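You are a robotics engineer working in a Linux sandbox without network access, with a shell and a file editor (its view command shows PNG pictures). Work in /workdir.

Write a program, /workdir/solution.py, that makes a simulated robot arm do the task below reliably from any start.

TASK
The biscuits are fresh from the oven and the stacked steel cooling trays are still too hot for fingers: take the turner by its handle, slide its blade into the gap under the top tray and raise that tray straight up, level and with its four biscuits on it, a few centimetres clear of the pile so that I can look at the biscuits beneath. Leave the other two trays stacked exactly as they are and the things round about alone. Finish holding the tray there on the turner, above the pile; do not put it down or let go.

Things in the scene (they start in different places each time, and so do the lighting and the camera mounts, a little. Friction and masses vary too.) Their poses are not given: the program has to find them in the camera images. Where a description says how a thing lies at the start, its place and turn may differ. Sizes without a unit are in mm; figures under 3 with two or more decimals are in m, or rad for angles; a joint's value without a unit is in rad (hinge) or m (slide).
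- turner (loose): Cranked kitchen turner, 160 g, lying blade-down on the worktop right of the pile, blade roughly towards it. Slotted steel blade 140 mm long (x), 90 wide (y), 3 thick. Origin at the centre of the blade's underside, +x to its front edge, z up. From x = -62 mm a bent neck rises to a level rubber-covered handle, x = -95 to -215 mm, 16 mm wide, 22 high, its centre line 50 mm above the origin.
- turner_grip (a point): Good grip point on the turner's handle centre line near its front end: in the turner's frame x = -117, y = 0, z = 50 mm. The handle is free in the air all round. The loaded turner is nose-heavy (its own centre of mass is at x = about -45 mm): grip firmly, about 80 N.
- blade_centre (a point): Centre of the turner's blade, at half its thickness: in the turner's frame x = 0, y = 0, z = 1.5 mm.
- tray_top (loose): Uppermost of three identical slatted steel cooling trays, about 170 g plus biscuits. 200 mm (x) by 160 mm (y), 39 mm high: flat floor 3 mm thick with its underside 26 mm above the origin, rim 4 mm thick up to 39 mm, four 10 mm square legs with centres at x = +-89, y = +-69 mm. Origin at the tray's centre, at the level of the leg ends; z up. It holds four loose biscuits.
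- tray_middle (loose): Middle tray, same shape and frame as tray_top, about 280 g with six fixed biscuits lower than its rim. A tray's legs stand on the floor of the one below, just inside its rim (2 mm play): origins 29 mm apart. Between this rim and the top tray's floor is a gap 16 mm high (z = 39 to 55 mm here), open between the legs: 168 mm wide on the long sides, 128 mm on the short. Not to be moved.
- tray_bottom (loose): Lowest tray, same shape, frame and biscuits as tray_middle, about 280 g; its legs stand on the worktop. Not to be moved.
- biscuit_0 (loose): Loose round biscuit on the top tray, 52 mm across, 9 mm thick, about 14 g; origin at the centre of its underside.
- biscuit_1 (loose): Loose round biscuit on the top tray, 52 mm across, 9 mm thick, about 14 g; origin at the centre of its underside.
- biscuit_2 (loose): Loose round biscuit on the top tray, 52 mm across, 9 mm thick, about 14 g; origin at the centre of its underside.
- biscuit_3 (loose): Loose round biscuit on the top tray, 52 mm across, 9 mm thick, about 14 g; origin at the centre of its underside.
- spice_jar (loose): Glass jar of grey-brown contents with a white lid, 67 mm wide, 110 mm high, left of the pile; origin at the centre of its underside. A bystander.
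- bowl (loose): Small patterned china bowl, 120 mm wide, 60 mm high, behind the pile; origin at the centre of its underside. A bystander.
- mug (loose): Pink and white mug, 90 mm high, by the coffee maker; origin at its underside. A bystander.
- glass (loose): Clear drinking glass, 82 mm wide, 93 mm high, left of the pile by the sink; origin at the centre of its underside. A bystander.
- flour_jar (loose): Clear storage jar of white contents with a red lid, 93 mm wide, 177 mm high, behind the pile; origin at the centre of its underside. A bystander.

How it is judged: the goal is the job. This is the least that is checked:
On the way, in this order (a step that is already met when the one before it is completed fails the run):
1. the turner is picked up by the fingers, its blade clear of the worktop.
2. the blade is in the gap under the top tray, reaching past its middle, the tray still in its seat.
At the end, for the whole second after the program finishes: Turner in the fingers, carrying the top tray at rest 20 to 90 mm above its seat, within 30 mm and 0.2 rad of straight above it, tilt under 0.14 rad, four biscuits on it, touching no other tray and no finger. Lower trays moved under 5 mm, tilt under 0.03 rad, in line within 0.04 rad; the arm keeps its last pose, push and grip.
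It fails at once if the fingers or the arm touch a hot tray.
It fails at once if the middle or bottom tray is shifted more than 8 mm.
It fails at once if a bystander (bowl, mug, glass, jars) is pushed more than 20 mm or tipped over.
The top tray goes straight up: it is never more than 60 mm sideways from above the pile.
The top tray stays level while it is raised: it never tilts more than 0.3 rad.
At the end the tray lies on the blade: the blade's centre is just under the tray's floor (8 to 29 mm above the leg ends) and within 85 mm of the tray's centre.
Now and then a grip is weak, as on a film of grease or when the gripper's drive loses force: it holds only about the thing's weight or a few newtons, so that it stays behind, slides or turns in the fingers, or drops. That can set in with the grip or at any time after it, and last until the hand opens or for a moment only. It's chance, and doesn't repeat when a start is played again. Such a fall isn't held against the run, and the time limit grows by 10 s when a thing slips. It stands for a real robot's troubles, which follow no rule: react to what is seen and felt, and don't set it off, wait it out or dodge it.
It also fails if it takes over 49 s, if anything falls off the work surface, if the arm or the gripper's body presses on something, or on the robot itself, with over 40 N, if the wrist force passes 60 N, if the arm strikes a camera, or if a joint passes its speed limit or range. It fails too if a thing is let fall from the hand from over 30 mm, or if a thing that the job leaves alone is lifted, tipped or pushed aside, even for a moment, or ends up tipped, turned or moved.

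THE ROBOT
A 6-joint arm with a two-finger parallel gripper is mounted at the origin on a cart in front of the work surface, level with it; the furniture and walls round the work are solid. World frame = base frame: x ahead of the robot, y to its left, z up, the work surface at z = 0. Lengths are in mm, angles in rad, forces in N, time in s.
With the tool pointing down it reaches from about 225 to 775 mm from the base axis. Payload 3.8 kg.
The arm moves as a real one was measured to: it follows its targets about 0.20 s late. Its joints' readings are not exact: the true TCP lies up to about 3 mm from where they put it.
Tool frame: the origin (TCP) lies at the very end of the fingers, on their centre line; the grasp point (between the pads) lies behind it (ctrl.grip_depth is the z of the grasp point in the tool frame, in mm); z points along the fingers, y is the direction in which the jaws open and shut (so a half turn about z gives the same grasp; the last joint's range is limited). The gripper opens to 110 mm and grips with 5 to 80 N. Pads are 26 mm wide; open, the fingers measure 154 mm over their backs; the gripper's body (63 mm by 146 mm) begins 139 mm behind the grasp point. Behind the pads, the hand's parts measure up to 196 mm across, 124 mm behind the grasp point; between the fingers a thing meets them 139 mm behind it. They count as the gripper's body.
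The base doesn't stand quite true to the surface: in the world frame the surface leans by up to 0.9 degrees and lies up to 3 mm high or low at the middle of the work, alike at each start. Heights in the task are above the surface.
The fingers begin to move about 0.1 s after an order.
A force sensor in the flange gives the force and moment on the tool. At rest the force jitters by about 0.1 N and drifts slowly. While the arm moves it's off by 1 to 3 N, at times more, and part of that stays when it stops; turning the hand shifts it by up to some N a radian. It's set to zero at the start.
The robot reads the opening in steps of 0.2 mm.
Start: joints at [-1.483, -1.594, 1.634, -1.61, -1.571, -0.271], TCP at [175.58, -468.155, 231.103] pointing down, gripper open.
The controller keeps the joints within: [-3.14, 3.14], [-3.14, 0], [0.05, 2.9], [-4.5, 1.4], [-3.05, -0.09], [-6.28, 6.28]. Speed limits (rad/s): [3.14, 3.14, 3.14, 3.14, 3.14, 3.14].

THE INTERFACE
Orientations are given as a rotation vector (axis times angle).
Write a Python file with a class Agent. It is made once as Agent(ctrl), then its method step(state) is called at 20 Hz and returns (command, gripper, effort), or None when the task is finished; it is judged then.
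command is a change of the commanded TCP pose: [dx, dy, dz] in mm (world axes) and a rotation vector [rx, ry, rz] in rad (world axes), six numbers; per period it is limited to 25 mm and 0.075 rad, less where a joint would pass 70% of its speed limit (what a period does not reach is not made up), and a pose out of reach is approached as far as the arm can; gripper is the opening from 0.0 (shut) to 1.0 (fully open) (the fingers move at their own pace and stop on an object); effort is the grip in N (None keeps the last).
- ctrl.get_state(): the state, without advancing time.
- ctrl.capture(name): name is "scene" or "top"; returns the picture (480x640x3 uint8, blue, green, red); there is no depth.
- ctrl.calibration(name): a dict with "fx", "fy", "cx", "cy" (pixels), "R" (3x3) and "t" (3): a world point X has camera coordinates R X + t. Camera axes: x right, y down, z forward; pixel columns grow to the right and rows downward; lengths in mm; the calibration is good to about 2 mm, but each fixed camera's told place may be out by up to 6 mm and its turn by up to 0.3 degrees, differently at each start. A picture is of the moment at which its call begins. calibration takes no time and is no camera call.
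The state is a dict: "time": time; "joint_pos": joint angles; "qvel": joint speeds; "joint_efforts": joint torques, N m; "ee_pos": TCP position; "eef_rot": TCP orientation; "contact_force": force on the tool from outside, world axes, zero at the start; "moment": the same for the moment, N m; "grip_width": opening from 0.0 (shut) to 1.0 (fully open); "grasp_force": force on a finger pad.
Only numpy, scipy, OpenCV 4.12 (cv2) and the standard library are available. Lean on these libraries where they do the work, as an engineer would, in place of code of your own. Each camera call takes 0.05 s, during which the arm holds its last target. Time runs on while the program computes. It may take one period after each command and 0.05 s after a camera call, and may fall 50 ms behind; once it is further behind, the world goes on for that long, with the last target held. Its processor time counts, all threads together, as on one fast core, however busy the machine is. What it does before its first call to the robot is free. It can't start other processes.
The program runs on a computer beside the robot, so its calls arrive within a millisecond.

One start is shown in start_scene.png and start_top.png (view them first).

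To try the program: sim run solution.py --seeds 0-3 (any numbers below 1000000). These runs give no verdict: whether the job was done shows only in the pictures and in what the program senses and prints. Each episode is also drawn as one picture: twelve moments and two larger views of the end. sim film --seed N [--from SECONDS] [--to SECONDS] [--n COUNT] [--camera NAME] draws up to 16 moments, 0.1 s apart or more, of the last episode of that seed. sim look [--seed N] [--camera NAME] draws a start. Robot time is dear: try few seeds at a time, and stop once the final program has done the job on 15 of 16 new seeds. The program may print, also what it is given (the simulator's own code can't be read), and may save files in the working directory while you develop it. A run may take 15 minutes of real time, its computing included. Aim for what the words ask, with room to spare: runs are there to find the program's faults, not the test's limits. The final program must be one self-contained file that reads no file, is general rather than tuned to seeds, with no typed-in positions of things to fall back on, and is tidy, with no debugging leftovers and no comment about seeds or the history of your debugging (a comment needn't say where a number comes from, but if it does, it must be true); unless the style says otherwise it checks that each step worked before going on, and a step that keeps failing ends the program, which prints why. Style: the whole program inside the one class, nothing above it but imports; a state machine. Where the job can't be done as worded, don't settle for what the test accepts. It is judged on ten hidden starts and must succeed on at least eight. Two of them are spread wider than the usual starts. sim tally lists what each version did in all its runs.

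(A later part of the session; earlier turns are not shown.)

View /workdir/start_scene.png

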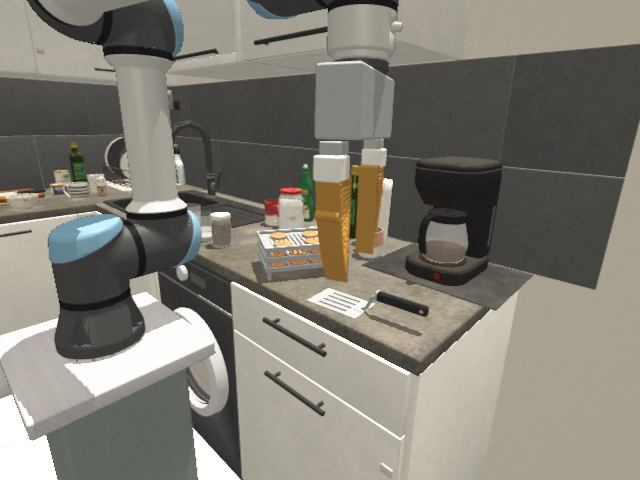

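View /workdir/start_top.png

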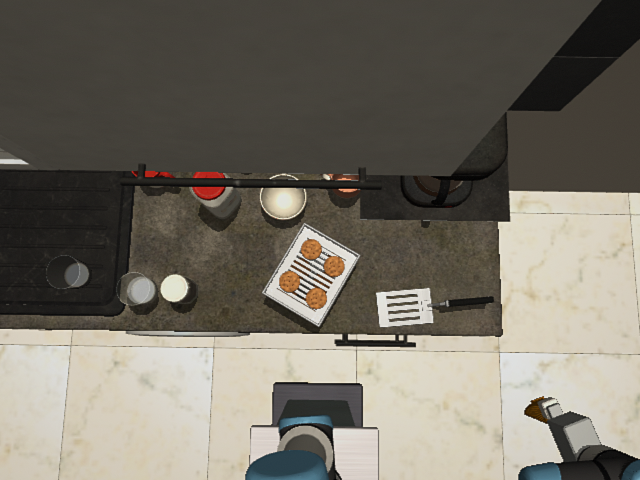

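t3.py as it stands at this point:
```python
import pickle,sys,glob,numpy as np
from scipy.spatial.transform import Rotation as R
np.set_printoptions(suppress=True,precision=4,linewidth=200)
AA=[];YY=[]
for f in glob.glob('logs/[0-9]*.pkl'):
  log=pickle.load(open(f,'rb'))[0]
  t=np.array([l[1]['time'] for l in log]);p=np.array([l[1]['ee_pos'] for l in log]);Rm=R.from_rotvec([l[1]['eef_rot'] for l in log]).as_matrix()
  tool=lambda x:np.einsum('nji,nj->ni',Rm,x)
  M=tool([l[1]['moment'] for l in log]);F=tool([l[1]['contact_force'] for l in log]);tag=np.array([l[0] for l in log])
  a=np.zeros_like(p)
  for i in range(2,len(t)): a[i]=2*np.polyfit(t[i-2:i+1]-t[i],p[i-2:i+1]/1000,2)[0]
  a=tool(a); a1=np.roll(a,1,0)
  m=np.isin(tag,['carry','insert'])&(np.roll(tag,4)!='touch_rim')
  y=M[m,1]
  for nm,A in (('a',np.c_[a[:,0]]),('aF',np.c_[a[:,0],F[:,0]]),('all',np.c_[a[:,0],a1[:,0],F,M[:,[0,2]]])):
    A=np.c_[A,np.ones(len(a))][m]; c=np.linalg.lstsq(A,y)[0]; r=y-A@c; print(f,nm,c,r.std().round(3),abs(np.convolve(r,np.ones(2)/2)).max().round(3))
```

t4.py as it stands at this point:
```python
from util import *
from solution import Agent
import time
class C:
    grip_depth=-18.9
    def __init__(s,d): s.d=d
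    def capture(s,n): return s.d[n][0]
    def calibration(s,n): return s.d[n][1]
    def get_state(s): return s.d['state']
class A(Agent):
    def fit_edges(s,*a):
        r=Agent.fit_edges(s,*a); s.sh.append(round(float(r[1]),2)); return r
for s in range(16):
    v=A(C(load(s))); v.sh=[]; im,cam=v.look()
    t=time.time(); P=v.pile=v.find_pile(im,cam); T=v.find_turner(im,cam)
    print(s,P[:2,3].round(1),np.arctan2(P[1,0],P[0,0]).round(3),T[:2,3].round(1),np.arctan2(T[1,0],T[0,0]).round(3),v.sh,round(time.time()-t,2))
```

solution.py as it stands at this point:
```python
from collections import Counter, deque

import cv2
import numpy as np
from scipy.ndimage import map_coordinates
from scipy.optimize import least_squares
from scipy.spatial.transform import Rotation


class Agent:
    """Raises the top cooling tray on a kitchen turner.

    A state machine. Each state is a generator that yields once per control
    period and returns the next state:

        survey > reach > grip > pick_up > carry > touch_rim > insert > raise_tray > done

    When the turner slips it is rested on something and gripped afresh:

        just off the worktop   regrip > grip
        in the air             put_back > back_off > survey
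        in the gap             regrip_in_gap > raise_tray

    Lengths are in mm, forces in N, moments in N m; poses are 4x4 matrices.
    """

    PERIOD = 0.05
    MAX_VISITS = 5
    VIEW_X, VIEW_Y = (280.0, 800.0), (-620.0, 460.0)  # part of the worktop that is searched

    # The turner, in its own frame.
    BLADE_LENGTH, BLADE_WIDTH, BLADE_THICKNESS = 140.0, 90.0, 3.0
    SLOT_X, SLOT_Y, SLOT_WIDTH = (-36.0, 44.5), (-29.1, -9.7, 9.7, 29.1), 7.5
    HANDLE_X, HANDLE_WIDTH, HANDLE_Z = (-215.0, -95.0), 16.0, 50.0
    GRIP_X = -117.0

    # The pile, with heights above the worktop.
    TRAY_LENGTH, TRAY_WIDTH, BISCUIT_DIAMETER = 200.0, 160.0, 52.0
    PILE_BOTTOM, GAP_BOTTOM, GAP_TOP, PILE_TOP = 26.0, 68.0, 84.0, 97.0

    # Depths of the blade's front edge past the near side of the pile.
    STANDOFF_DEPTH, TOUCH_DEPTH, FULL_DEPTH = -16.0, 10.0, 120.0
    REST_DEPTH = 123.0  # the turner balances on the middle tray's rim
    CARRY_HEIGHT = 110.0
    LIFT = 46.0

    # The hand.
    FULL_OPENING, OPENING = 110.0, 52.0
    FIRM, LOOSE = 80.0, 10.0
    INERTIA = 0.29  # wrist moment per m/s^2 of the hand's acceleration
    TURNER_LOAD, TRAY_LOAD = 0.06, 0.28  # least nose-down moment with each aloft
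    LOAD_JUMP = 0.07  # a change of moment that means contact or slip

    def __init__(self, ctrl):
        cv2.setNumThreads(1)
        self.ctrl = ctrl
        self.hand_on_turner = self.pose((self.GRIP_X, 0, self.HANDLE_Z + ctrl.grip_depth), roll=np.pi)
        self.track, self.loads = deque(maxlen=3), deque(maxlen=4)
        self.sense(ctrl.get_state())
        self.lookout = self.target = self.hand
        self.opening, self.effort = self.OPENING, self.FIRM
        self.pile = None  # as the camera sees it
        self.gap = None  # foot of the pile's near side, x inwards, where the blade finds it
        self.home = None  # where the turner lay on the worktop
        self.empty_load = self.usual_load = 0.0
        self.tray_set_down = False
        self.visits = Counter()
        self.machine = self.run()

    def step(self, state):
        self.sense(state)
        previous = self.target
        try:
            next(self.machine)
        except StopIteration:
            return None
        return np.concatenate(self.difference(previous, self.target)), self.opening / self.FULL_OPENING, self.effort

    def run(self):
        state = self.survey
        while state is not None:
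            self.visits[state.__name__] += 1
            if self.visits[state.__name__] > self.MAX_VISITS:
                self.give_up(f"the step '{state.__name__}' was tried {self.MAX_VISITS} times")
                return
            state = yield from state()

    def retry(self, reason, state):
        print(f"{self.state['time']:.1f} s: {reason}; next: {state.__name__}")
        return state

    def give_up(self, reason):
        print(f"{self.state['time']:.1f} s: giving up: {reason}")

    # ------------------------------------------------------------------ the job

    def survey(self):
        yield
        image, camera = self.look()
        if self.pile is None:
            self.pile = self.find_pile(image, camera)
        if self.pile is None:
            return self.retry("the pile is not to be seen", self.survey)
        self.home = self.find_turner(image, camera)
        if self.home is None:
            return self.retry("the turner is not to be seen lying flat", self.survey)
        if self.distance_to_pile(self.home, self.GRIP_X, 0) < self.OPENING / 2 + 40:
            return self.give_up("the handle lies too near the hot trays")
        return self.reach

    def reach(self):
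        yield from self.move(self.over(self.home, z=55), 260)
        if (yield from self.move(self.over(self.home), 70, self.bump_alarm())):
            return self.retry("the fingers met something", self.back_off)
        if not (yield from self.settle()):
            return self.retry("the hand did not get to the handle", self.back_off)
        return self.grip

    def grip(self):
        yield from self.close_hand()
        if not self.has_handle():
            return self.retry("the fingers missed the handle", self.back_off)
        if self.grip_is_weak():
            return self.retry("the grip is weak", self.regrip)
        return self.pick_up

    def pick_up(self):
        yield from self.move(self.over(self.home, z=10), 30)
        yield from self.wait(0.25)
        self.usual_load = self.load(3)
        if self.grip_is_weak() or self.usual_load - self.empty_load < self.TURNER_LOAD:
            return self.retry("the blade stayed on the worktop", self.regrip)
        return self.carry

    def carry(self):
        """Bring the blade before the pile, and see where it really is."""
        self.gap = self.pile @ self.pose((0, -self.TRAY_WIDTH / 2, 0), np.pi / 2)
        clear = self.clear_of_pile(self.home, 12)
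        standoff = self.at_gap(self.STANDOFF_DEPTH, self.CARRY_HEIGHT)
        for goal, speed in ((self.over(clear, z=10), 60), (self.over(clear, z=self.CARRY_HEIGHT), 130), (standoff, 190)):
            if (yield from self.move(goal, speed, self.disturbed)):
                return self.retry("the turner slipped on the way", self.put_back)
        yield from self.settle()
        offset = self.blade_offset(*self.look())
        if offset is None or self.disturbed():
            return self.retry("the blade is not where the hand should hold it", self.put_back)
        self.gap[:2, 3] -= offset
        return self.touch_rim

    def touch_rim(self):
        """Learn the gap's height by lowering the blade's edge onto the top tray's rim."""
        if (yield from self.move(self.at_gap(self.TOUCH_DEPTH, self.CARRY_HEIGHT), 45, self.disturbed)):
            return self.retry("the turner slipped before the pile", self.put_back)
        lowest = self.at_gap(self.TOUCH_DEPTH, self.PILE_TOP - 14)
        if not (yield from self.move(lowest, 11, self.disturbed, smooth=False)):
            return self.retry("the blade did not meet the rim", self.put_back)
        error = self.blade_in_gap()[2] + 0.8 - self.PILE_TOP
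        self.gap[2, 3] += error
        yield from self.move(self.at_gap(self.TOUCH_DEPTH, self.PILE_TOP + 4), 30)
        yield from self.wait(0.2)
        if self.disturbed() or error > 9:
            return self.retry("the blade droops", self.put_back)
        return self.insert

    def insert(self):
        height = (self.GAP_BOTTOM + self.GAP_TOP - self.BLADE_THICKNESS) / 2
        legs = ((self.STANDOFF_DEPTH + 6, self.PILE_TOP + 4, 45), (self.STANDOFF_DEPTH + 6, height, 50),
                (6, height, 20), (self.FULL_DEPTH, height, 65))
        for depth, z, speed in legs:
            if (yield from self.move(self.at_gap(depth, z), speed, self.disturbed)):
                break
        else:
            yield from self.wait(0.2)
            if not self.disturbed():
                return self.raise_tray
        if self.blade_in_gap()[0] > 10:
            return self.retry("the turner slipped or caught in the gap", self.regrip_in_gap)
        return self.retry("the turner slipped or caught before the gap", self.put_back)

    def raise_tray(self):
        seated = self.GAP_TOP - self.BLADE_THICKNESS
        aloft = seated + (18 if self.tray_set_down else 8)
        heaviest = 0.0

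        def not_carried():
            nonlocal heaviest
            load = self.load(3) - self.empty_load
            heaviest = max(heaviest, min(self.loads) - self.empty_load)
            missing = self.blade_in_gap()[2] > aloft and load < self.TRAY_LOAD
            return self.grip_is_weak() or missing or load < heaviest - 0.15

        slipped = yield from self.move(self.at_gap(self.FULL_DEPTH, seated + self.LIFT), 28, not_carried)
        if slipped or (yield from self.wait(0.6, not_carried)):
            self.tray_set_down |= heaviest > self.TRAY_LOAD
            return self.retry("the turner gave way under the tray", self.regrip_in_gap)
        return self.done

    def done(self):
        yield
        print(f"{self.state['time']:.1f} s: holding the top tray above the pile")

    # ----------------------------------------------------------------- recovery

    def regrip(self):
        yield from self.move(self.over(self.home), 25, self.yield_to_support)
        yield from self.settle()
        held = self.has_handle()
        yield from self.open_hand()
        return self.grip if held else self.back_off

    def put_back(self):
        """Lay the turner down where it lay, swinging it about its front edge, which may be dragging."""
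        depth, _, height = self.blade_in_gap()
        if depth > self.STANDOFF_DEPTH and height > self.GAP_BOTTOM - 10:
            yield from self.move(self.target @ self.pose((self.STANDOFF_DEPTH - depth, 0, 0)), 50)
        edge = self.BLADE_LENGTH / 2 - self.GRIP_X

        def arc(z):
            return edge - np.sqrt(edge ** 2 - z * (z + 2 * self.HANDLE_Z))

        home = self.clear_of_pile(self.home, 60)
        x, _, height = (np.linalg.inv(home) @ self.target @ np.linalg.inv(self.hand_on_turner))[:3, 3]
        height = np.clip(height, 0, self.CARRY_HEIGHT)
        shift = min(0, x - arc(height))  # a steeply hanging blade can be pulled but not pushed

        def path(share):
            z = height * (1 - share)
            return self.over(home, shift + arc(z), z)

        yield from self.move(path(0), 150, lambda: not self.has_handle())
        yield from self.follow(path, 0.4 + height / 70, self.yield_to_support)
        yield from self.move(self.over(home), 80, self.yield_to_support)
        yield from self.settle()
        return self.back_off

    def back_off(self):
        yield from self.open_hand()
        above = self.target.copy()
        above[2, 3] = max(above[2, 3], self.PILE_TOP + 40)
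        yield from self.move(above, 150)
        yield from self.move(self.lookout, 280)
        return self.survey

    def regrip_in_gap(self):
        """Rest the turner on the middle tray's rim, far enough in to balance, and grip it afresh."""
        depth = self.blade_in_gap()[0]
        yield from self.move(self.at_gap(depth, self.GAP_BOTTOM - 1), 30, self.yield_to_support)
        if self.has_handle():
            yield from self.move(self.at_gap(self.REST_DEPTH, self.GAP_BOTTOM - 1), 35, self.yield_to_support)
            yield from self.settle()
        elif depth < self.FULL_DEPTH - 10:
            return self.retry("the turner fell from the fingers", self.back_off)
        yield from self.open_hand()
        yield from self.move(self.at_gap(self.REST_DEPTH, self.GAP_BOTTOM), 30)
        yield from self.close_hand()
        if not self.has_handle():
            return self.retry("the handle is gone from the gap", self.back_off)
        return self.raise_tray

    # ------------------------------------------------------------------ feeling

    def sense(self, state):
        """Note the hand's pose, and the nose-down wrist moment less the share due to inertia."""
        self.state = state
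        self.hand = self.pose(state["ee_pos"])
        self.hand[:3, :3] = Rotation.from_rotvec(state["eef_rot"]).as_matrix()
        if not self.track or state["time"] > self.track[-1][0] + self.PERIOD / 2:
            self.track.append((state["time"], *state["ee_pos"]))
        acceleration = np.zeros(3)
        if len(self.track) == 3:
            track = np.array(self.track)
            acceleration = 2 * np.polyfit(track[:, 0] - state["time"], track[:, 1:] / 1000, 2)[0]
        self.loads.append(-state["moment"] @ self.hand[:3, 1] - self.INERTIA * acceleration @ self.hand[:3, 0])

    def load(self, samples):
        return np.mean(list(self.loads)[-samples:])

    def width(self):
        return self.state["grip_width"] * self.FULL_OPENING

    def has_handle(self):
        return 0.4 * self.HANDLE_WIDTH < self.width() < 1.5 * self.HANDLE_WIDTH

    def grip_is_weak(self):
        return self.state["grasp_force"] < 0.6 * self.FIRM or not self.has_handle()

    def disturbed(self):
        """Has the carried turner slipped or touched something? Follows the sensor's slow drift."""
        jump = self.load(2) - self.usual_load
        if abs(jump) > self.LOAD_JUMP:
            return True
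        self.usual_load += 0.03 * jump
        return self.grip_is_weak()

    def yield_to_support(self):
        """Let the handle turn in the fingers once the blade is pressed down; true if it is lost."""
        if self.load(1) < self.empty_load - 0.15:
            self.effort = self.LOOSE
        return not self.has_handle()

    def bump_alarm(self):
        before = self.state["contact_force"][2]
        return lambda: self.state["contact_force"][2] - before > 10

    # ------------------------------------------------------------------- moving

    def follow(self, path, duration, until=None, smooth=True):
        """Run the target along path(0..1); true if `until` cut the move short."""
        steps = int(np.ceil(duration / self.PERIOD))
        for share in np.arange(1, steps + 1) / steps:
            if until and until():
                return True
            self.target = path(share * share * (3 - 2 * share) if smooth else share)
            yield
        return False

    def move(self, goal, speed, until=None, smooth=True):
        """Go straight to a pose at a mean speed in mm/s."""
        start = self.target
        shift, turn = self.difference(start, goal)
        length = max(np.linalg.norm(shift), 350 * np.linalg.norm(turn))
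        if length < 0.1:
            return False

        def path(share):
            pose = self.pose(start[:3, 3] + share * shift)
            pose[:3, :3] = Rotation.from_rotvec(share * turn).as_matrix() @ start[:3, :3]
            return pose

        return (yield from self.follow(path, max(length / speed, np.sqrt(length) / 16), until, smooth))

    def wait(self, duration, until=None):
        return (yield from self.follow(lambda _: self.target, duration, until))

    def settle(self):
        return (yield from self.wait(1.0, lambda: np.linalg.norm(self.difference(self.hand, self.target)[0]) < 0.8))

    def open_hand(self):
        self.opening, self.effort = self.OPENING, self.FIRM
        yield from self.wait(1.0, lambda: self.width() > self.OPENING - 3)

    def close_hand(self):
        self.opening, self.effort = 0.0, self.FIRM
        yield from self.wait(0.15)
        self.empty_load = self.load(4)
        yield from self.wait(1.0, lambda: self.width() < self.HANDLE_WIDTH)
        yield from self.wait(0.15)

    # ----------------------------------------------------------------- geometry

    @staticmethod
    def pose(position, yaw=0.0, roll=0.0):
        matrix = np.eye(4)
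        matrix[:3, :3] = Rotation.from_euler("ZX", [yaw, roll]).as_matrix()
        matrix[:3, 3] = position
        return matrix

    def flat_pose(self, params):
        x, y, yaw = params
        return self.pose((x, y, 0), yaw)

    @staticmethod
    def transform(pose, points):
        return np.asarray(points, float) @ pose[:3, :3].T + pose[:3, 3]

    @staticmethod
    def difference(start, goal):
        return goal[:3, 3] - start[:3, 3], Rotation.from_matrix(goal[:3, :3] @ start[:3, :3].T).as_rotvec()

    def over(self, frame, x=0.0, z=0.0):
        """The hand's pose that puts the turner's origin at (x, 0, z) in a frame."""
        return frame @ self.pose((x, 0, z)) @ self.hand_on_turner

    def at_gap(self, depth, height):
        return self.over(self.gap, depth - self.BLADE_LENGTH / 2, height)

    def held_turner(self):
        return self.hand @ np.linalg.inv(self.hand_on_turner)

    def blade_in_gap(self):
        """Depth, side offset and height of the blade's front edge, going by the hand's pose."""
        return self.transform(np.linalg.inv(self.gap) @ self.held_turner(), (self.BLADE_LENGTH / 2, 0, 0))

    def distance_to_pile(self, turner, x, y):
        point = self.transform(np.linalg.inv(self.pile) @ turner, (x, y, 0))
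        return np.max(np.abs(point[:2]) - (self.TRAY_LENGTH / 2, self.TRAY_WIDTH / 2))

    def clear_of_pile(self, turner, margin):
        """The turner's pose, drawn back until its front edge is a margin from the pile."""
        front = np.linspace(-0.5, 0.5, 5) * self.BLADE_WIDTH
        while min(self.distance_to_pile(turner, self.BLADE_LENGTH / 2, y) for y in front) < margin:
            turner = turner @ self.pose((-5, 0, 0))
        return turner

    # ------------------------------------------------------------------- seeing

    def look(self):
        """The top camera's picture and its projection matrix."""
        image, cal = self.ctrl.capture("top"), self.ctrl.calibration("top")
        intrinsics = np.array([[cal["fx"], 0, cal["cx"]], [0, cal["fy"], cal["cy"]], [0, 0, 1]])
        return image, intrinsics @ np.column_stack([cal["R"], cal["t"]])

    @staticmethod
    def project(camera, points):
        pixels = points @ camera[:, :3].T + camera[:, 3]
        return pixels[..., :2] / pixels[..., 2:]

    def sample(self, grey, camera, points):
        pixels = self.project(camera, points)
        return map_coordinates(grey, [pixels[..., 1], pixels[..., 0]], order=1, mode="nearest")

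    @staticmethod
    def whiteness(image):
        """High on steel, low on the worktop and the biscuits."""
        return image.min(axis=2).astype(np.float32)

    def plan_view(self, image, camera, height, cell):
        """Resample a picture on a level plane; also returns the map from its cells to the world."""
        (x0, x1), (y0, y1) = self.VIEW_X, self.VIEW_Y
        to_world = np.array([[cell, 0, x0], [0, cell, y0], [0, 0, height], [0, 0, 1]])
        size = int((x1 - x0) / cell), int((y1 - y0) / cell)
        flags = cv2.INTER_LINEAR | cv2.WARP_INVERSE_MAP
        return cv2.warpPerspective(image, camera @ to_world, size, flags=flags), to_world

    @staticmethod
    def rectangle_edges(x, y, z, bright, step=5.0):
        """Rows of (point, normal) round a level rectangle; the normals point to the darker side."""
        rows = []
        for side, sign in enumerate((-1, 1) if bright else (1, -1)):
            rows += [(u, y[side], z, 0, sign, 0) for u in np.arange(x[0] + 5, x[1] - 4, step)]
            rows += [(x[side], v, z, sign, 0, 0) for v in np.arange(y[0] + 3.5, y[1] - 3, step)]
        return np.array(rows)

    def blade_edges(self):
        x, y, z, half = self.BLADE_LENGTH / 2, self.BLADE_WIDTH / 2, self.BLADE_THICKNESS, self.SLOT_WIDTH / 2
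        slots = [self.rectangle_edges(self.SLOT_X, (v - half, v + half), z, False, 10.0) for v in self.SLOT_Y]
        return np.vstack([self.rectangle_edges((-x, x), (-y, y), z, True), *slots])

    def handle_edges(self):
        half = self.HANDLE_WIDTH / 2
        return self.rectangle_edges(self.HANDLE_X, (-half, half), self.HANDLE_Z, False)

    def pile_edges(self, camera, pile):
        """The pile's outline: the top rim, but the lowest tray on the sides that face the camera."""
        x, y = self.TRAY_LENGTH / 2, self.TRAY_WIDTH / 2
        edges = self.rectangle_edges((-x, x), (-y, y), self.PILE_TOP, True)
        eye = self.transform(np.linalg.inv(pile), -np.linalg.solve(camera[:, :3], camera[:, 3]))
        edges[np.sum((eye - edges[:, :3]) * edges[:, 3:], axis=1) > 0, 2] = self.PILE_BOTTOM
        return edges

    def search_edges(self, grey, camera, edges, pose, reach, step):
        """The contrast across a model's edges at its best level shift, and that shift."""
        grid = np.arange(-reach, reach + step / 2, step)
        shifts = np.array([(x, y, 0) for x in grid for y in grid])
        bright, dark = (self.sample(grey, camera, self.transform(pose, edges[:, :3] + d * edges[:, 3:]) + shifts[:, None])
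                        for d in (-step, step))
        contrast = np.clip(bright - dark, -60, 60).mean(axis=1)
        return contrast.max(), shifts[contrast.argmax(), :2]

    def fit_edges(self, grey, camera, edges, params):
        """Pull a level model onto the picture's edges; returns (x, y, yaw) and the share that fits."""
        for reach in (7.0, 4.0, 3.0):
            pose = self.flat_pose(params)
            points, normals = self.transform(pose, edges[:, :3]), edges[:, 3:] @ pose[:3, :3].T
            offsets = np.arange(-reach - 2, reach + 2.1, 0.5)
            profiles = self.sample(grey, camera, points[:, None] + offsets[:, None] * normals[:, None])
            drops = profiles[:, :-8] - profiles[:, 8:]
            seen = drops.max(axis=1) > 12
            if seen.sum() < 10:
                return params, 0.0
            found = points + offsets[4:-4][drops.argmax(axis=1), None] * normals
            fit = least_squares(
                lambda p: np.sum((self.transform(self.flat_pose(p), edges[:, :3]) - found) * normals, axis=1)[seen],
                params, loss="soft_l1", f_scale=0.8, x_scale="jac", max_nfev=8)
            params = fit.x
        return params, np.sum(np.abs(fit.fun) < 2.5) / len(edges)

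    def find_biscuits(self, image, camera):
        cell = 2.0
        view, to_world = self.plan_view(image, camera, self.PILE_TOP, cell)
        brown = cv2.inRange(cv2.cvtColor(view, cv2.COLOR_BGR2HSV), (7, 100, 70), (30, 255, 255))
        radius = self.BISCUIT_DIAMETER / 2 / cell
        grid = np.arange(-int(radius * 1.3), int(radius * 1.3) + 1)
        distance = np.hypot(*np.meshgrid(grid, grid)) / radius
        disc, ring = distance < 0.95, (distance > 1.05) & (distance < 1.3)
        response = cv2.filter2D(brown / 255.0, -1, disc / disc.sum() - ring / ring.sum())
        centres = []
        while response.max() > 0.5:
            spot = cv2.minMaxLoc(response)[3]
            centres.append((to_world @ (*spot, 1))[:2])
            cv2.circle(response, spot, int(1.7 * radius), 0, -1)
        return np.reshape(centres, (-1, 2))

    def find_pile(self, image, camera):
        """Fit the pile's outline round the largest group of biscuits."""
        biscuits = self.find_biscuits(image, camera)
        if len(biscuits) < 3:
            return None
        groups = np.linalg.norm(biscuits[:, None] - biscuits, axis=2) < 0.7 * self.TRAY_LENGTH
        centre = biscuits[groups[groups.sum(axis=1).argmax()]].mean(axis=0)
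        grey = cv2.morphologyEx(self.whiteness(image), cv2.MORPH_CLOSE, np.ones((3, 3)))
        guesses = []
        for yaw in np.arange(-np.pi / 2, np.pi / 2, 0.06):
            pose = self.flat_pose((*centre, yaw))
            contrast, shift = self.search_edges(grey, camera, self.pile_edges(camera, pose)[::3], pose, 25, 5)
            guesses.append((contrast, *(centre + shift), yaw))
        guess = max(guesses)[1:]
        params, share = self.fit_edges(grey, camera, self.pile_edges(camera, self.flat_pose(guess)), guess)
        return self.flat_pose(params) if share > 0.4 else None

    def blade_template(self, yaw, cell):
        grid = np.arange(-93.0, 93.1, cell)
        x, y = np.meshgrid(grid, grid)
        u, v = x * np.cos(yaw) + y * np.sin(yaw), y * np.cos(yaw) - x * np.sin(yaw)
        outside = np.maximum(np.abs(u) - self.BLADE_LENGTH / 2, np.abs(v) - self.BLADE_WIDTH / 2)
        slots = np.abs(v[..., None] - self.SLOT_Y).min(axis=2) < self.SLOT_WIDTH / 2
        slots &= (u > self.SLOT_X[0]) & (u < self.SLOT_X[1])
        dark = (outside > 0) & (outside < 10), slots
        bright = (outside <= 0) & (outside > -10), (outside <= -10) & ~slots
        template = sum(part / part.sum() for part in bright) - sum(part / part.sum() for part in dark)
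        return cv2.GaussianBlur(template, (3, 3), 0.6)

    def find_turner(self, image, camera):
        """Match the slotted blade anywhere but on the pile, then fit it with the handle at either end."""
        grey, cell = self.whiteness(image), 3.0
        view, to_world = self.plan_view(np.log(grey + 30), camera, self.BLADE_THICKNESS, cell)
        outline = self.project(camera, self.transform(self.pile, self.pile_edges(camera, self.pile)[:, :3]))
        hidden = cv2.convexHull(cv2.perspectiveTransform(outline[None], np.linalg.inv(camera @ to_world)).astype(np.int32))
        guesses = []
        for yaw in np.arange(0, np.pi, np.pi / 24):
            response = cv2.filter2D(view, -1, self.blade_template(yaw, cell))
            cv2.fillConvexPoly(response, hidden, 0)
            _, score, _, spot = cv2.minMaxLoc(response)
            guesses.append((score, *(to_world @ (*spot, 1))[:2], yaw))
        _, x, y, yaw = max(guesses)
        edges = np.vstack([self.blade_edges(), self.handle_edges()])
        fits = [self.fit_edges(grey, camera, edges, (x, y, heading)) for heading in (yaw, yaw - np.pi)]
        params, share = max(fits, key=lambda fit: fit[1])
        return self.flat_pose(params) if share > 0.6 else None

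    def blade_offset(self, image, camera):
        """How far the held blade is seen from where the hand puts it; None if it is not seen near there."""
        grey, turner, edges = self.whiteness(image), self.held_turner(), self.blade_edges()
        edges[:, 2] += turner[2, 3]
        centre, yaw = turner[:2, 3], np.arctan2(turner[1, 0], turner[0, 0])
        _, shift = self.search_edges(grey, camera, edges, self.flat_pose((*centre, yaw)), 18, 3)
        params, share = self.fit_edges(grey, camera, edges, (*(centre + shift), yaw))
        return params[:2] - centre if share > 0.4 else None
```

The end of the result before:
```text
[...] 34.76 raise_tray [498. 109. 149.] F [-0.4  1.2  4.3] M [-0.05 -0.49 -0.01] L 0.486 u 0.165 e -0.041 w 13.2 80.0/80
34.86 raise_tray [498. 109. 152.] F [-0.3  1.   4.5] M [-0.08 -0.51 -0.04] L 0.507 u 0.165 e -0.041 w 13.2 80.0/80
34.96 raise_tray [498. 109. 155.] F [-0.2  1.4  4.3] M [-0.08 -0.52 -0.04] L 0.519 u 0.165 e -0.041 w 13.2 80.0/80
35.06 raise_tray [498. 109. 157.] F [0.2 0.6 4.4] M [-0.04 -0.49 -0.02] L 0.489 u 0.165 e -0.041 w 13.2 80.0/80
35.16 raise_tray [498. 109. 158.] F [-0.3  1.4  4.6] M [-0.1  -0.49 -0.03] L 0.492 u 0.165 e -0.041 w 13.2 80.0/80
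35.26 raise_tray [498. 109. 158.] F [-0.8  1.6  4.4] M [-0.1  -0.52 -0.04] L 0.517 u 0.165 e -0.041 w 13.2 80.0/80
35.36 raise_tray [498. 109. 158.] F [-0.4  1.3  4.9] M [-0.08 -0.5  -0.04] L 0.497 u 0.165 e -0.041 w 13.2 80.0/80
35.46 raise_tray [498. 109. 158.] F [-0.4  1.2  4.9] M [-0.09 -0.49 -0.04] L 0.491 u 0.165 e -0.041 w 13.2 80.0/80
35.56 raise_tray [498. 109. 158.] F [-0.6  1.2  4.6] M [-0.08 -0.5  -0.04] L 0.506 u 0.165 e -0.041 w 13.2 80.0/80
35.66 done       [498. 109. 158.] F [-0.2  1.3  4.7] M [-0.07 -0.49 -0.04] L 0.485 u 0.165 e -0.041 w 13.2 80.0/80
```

```bash
cd /workdir; python3 - <<'E'
import re
s=open('solution.py').read()
def rep(a,b):
    global s
    assert s.count(a)==1,(s.count(a),a)
    s=s.replace(a,b)
def between(a,b,new):
    global s
    i=s.index(a); j=s.index(b,i); s=s[:i]+new+s[j:]
rep("STANDOFF_DEPTH, TOUCH_DEPTH, FULL_DEPTH = -16.0, 10.0, 120.0","STANDOFF_DEPTH, CLEAR_DEPTH, TOUCH_DEPTH, FULL_DEPTH = -25.0, -9.0, 9.0, 120.0")
rep("CARRY_HEIGHT = 110.0","CARRY_HEIGHT = 107.0")
between("    INERTIA =","    def __init__","""
    # The load: the nose-down moment at the wrist.
    INERTIA = 0.29  # moment per m/s^2 of the hand's acceleration
    TURNER_LOAD, TRAY_LOAD = 0.11, 0.33
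    TOUCH, KNOCK = 0.10, 0.15  # sudden changes that stand out from the noise in slow and in fast moves

""")
rep("deque(maxlen=3), deque(maxlen=4)","deque(maxlen=4), deque(maxlen=12)")
rep("        self.empty_load = self.usual_load = 0.0\n","        self.camera_offset = np.zeros(2)  # the held blade as seen, less where the hand puts it\n        self.empty_load = self.turner_load = 0.0\n")
between("    def pick_up(self)","    def done(self)",'''    def pick_up(self):
        yield from self.move(self.over(self.home, z=8), 30)
        yield from self.wait(0.3)
        if self.grip_is_weak() or self.load(5) - self.empty_load < self.TURNER_LOAD / 2:
            return self.retry("the blade stayed on the worktop", self.regrip)
        return self.carry

    def carry(self):
        """Bring the blade before the pile, and see where it really is."""
        self.gap = self.pile @ self.pose((0, -self.TRAY_WIDTH / 2, 0), np.pi / 2)
        clear = self.clear_of_pile(self.home, 12)
        if ((yield from self.move(self.over(clear, z=8), 60, self.knocked))
                or (yield from self.move(self.over(clear, z=self.CARRY_HEIGHT), 120, self.knocked))
                or self.blade_offset(*self.look()) is None
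                or (yield from self.move(self.at_gap(self.STANDOFF_DEPTH, self.CARRY_HEIGHT), 180, self.knocked))):
            return self.retry("the turner slipped on the way", self.put_back)
        yield from self.settle()
        self.camera_offset = self.blade_offset(*self.look())
        if self.camera_offset is None or self.grip_is_weak():
            return self.retry("the blade is not where the hand should hold it", self.put_back)
        self.gap[:2, 3] -= self.camera_offset
        return self.touch_rim

    def touch_rim(self):
        """Learn the gap's height by lowering the blade's edge onto the top tray's rim."""
        for depth, speed, smooth in ((self.CLEAR_DEPTH, 50, True), (self.TOUCH_DEPTH, 18, False)):
            if (yield from self.move(self.at_gap(depth, self.CARRY_HEIGHT), speed, self.knocked, smooth)):
                return self.retry("the turner slipped or struck the pile", self.put_back)
        if not (yield from self.move(self.at_gap(self.TOUCH_DEPTH, self.PILE_TOP - 14), 11, self.touched, False)):
            return self.retry("the blade did not meet the rim", self.put_back)
        error = self.blade_in_gap()[2] + 1.0 - self.PILE_TOP  # the touch is felt about 1 mm late
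        if self.grip_is_weak() or error > 7:
            return self.retry("the blade droops", self.put_back)
        self.gap[2, 3] += error
        return self.line_up

    def line_up(self):
        yield from self.move(self.at_gap(self.TOUCH_DEPTH, self.PILE_TOP + 4), 30)
        yield from self.move(self.at_gap(self.CLEAR_DEPTH, self.PILE_TOP + 4), 45)
        yield from self.move(self.at_gap(self.CLEAR_DEPTH, self.GAP_MIDDLE), 50)
        yield from self.wait(0.1)
        offset = self.blade_offset(*self.look())
        if self.grip_is_weak() or offset is None or np.linalg.norm(offset - self.camera_offset) > 5:
            return self.retry("the turner slipped before the gap", self.put_back)
        return self.insert

    def insert(self):
        if not ((yield from self.move(self.at_gap(8, self.GAP_MIDDLE), 20, self.knocked, False))
                or (yield from self.move(self.at_gap(self.FULL_DEPTH, self.GAP_MIDDLE), 65, self.knocked))
                or (yield from self.wait(0.2, self.knocked))):
            self.turner_load = self.load(8)
            return self.raise_tray
        if self.blade_in_gap()[0] > 10:
            return self.retry("the turner slipped or caught in the gap", self.regrip_in_gap)
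        return self.retry("the turner slipped or caught before the gap", self.put_back)

    def raise_tray(self):
        """Go straight up; the tray's weight must come on in time and stay on."""
        seated = self.GAP_TOP - self.BLADE_THICKNESS
        aloft = seated + (18 if self.tray_set_down else 8)
        needed = self.turner_load + 0.55 * self.TRAY_LOAD
        carried = False

        def gave_way():
            nonlocal carried
            carried |= self.load(5) > needed + 0.03
            due = carried or self.blade_in_gap()[2] > aloft
            return self.grip_is_weak() or (due and self.load(2) < needed)

        if ((yield from self.move(self.at_gap(self.FULL_DEPTH, seated + self.LIFT), 28, gave_way))
                or (yield from self.wait(0.6, gave_way))):
            self.tray_set_down |= carried
            return self.retry("the turner gave way under the tray", self.regrip_in_gap)
        return self.done

''')
rep("touch_rim > insert","touch_rim > line_up > insert")
rep("26.0, 68.0, 84.0, 97.0\n","26.0, 68.0, 84.0, 97.0\n    GAP_MIDDLE = (GAP_BOTTOM + GAP_TOP - BLADE_THICKNESS) / 2  # for the blade's underside\n")
rep('''self.back_off)
        return self.raise_tray
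''','''self.back_off)
        self.turner_load = self.empty_load + self.TURNER_LOAD
        return self.raise_tray
''')
rep('''        if len(self.track) == 3:
            track = np.array(self.track)
            acceleration = 2 * np.polyfit(track[:, 0] - state["time"], track[:, 1:] / 1000, 2)[0]''','''        if len(self.track) == 4:
            track = np.array(self.track)
            acceleration = 2 * np.polyfit(track[:, 0] - state["time"], track[:, 1:] / 1000, 3)[1]''')
between("    def disturbed(self)","    def yield_to","""    def load_jump(self):
        return self.load(2) - np.median(list(self.loads)[:-4])

    def touched(self):
        return self.load_jump() < -self.TOUCH or self.grip_is_weak()

    def knocked(self):
        return abs(self.load_jump()) > self.KNOCK or self.grip_is_weak()

""")
rep("self.load(1) < self.empty_load - 0.15","self.load(2) < self.empty_load - self.KNOCK")
rep("350 * np","500 * np"); rep("self.lookout, 280)","self.lookout, 260)")
between("    def pile_edges","    def search_edges",'''    def pile_edges(self):
        x, y = self.TRAY_LENGTH / 2, self.TRAY_WIDTH / 2
        return self.rectangle_edges((-x, x), (-y, y), self.PILE_TOP, True)

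''')
rep('''            pose = self.flat_pose((*centre, yaw))
            contrast, shift = self.search_edges(grey, camera, self.pile_edges(camera, pose)[::3], pose, 25, 5)''','''            contrast, shift = self.search_edges(grey, camera, edges[::3], self.flat_pose((*centre, yaw)), 25, 5)''')
rep("        guesses = []\n        for yaw in np.arange(-np.pi / 2","        edges, guesses = self.pile_edges(), []\n        for yaw in np.arange(-np.pi / 2")
rep('''        params, share = self.fit_edges(grey, camera, self.pile_edges(camera, self.flat_pose(guess)), guess)
        return self.flat_pose(params) if share > 0.4 else None''','''        # On the sides that face the camera the lower trays stick out and blur the rim.
        eye = self.transform(np.linalg.inv(self.flat_pose(guess)), -np.linalg.solve(camera[:, :3], camera[:, 3]))
        sharp = np.sum((eye - edges[:, :3]) * edges[:, 3:], axis=1) < 15
        params, fits = self.fit_edges(grey, camera, edges[sharp], guess)
        return self.flat_pose(params) if fits.mean() > 0.5 else None''')
rep("self.pile_edges(camera, self.pile)","self.pile_edges()")
rep("returns (x, y, yaw) and the share that fits","returns (x, y, yaw) and which points fit")
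rep("seen = drops.max(axis=1) > 12","seen = drops.max(axis=1) > 15")
rep("return params, 0.0","return params, np.zeros(len(edges), bool)")
rep("        return params, np.sum(np.abs(fit.fun) < 2.5) / len(edges)","        seen[seen] = np.abs(fit.fun) < 2\n        return params, seen")
rep('''        params, share = max(fits, key=lambda fit: fit[1])
        return self.flat_pose(params) if share > 0.6 else None''','''        params, fits = max(trials, key=lambda trial: trial[1].sum())
        return self.flat_pose(params) if fits.mean() > 0.6 else None''')
rep("        fits = [self.fit_edges","        trials = [self.fit_edges")
rep('''        params, share = self.fit_edges(grey, camera, edges, (*(centre + shift), yaw))
        return params[:2] - centre if share > 0.4 else None''','''        params, fits = self.fit_edges(grey, camera, edges, (*(centre + shift), yaw))
        offset, front = params[:2] - centre, edges[:, 0] > self.BLADE_LENGTH / 5
        return offset if np.linalg.norm(offset) < 16 and fits[front].mean() > 0.35 else None''')
open('solution.py','w').write(s)
w=open('wrap.txt').read()
w=w.replace("s.share=r[1]","s.share=(r[1].mean().round(2),r[1][a[2][:,0]>28].mean().round(2))").replace("round(s.share,2)); s.notes['held']=(im,cam,s.hand)","*s.share); s.notes.setdefault('looks',[]).append((im,cam,s.hand))").replace("s.usual_load","s.load_jump() if len(s.loads)>6 else 0").replace("s.tag=='insert'","s.tag=='line_up'").replace("s.load(4)-s.empty_load","s.load(4)-s.turner_load").replace("('survey','done','grip')","('survey','done')")
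open('wrap.txt','w').write(w)
E
sed -i 's/round(float(r\[1\]),2)/round(float(r[1].mean()),2)/' t4.py; python3 t4.py
cat > t5.py <<'E'
exec(open('t4.py').read().split('class A(')[0])
import glob
class A(Agent):
    def fit_edges(s,*a):
        r=Agent.fit_edges(s,*a); s.sh=(float(r[1].mean().round(2)),float(r[1][a[2][:,0]>28].mean().round(2))); return r
for f in sorted(glob.glob('logs/[0-9]*.pkl')):
    log,pics,P,G,notes=pickle.load(open(f,'rb'))
    v=A(C(load(0))); v.track.clear(); J={}
    for l in log:
        v.sense(l[1])
        if len(v.loads)>8: J.setdefault(l[0],[]).append(v.load_jump())
    print(f,{k:(round(float(min(x)),2),round(float(max(x)),2)) for k,x in J.items() if k in('carry','insert','touch_rim')})
    im,cam,h=notes['held']
    for dx in (0,25,40,60,80):
        v.hand=h@v.pose((dx,0,0)); t=time.time(); print('  ',dx,v.blade_offset(im,cam),v.sh,round(time.time()-t,3))
E
python3 t5.py
```

```text
0 [574.6 161. ] -0.441 [ 533.8 -236.7] 1.726 [1.0, 0.9, 0.71] 0.17
1 [505.7 107.7] -0.11 [519.  -95.6] 1.524 [1.0, 0.93, 0.74] 0.16
2 [501.4 101.6] -0.189 [ 588.3 -173.2] 1.603 [0.97, 0.94, 0.72] 0.16
3 [497.   55.3] -0.088 [ 468.9 -308.8] 1.396 [1.0, 0.98, 0.7] 0.17
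4 [562.  173.8] 0.088 [ 581.  -192.2] 1.887 [1.0, 0.96, 0.75] 0.16
5 [504.3 254.7] -0.035 [ 547.9 -274.8] 0.987 [1.0, 0.95, 0.69] 0.16
6 [524.3 164.9] 0.004 [ 578.6 -237.2] 1.265 [1.0, 0.93, 0.69] 0.16
7 [513.6 156. ] -0.013 [ 548.1 -314.6] 1.623 [1.0, 0.97, 0.69] 0.16
8 [493.8  61.2] -0.141 [ 500.  -311.3] 1.638 [0.99, 0.97, 0.69] 0.16
9 [527.7 185.2] 0.182 [ 522.5 -192.3] 1.653 [1.0, 0.96, 0.7] 0.16
10 [514.6  -6.1] -0.269 [ 501.6 -281.8] 1.698 [1.0, 0.91, 0.72] 0.16
11 [574.9 121.2] -0.559 [ 492.8 -232.6] 1.185 [1.0, 0.98, 0.7] 0.15
12 [507.5 264.5] -0.28 [ 537.  -110.8] 1.296 [1.0, 0.96, 0.7] 0.16
13 [560.2 167.4] -0.52 [ 472.2 -163.4] 1.202 [1.0, 0.97, 0.7] 0.16
14 [494.4 108.2] 0.115 [ 516.9 -244. ] 1.514 [1.0, 0.94, 0.7] 0.17
15 [522.6 191.3] -0.074 [ 564.8 -202.5] 1.841 [1.0, 0.98, 0.7] 0.16
logs/4970_552.pkl {'carry': (-0.03, 0.02), 'touch_rim': (-0.29, 0.17), 'insert': (-0.02, 0.17)}
   0 [0.52188659 0.50026572] (0.98, 1.0) 0.018
   25 None (0.98, 1.0) 0.017
   40 [0.06710123 1.86353168] (0.59, 0.38) 0.017
   60 None (0.58, 0.34) 0.017
   80 None (0.35, 0.09) 0.018
logs/5016_1025.pkl {'carry': (-0.01, 0.02), 'touch_rim': (-0.27, 0.13), 'insert': (-0.02, 0.13)}
   0 [2.8692415  0.70136068] (1.0, 1.0) 0.022
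   25 None (1.0, 1.0) 0.018
   40 None (0.59, 0.21) 0.019
   60 None (0.54, 0.25) 0.018
   80 None (0.39, 0.17) 0.018
logs/5045_2554.pkl {'carry': (-0.07, 0.07), 'touch_rim': (-0.3, 0.14), 'insert': (-0.05, 0.16)}
   0 [ 0.58603272 -0.73923691] (0.86, 1.0) 0.016
   25 [-1.51844147e-02 -1.54677498e+01] (0.75, 0.64) 0.016
   40 None (0.58, 0.15) 0.016
   60 None (0.56, 0.32) 0.016
   80 None (0.35, 0.13) 0.016
logs/5634_1764.pkl {'carry': (-0.05, 0.03), 'touch_rim': (-0.3, 0.13), 'insert': (-0.03, 0.15)}
   0 [-3.03857756 -2.1941253 ] (0.81, 1.0) 0.016
   25 None (0.54, 0.32) 0.016
   40 None (0.54, 0.34) 0.016
   60 None (0.54, 0.36) 0.016
   80 None (0.35, 0.13) 0.016
```

```bash
cd /workdir; sed -i 's/fits\[front\].mean() > 0.35/fits[front].mean() > 0.5/; s/(\*centre, yaw)), 18, 3)/(*centre, yaw)), 27, 3)/; s/yield from self.wait(0.3)/yield from self.wait(0.4)/' solution.py; cat solution.py wrap.txt > dev.py; sim run dev.py --seeds 5-12 | grep -v drawn
```

```text
seed 5: ran (18.17 s, 0.17 s of it while the program computed)
  peaks (forces smoothed over 0.04 s; joint_speed as a share of its limit): {'wrist_N': 4.26, 'joint_speed': 0.39}
  printed:
    offset [-0.9  1. ] 0.99 1.0
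    offset [ 0.5 -0.2] 0.86 1.0
    gap dz 1.0 home [ 548. -275.] pile [504. 255.]
    offset [ 0.6 -1.3] 0.86 1.0
    16.9 s: holding the top tray above the pile
    log 5043_2546 load 0.34
seed 6: ran (32.87 s, 0.17 s of it while the program computed)
  peaks (forces smoothed over 0.04 s; joint_speed as a share of its limit): {'wrist_N': 4.51, 'joint_speed': 0.4}
  printed:
    4.2 s: the blade stayed on the worktop; next: regrip
    offset [ 2.2 -0.8] 1.0 1.0
    offset [ 0.9 -0.7] 0.92 1.0
    gap dz -0.6 home [ 579. -237.] pile [524. 165.]
    offset [ 1.1 -0.7] 0.91 1.0
    16.3 s: the turner gave way under the tray; next: regrip_in_gap
    19.6 s: the turner gave way under the tray; next: regrip_in_gap
    22.8 s: the turner gave way under the tray; next: regrip_in_gap
    26.1 s: the turner gave way under the tray; next: regrip_in_gap
    29.3 s: the turner gave way under the tray; next: regrip_in_gap
    too many raise_tray
    log 5243_1648 load -0.12
seed 7: ran (43.72 s, 0.27 s of it while the program computed)
  peaks (forces smoothed over 0.04 s; joint_speed as a share of its limit): {'wrist_N': 5.22, 'joint_speed': 0.29}
  printed:
    offset [1.8 0.8] 0.99 1.0
    offset [0.8 0.2] 0.99 0.98
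    7.8 s: the turner slipped or struck the pile; next: put_back
    offset [2.  0.4] 0.99 1.0
    offset [ 0.9 -0.5] 0.99 0.98
    gap dz -0.6 home [ 552. -314.] pile [514. 156.]
    offset [ 1.  -0.4] 0.98 1.0
    29.2 s: the turner gave way under the tray; next: regrip_in_gap
    32.5 s: the turner gave way under the tray; next: regrip_in_gap
    35.8 s: the turner gave way under the tray; next: regrip_in_gap
    39.0 s: the turner gave way under the tray; next: regrip_in_gap
    41.3 s: the turner gave way under the tray; next: regrip_in_gap
    too many raise_tray
    log 5136_1559 load -0.11
seed 8: ran (17.12 s, 0.17 s of it while the program computed)
  peaks (forces smoothed over 0.04 s; joint_speed as a share of its limit): {'wrist_N': 4.19, 'joint_speed': 0.28}
  printed:
    offset [-0.5  0.3] 0.99 1.0
    offset [ 0.2 -0.1] 0.99 1.0
    gap dz 1.0 home [ 500. -311.] pile [494.  61.]
    offset [ 0.3 -0. ] 1.0 1.0
    15.8 s: holding the top tray above the pile
    log 4937_612 load 0.37
seed 9: ran (17.42 s, 0.17 s of it while the program computed)
  peaks (forces smoothed over 0.04 s; joint_speed as a share of its limit): {'wrist_N': 4.16, 'joint_speed': 0.29}
  printed:
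    offset [4.3 0.8] 0.97 1.0
    offset [5.1 0.4] 0.83 1.0
    gap dz 1.0 home [ 523. -192.] pile [528. 185.]
    offset [5.1 0.6] 0.84 1.0
    16.1 s: holding the top tray above the pile
    log 5277_1852 load 0.36
seed 10: ran (17.02 s, 0.17 s of it while the program computed)
  peaks (forces smoothed over 0.04 s; joint_speed as a share of its limit): {'wrist_N': 3.63, 'joint_speed': 0.27}
  printed:
    offset [ 0.5 -0.1] 0.93 1.0
    offset [-0.6 -0.2] 0.96 0.98
    gap dz 1.0 home [ 502. -282.] pile [515.  -6.]
    offset [-0.5 -0.2] 0.99 0.98
    15.7 s: holding the top tray above the pile
    log 5146_-61 load 0.26
seed 11: ran (17.12 s, 0.17 s of it while the program computed)
  peaks (forces smoothed over 0.04 s; joint_speed as a share of its limit): {'wrist_N': 4.32, 'joint_speed': 0.43}
  printed:
    offset [-3.4  1.9] 1.0 1.0
    offset [-3.1  0.6] 1.0 1.0
    gap dz 1.0 home [ 493. -233.] pile [575. 121.]
    offset [-3.2  0.5] 0.98 0.96
    15.8 s: holding the top tray above the pile
    log 5748_1212 load 0.38
seed 12: ran (17.57 s, 0.17 s of it while the program computed)
  peaks (forces smoothed over 0.04 s; joint_speed as a share of its limit): {'wrist_N': 3.96, 'joint_speed': 0.41}
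  printed:
    offset [-0.8 -0. ] 1.0 1.0
    offset [-0.  -0.5] 0.87 1.0
    gap dz -0.1 home [ 537. -111.] pile [507. 265.]
    offset [ 0.1 -1.1] 0.86 1.0
    16.3 s: holding the top tray above the pile
    log 5074_2645 load 0.36
8 run
```

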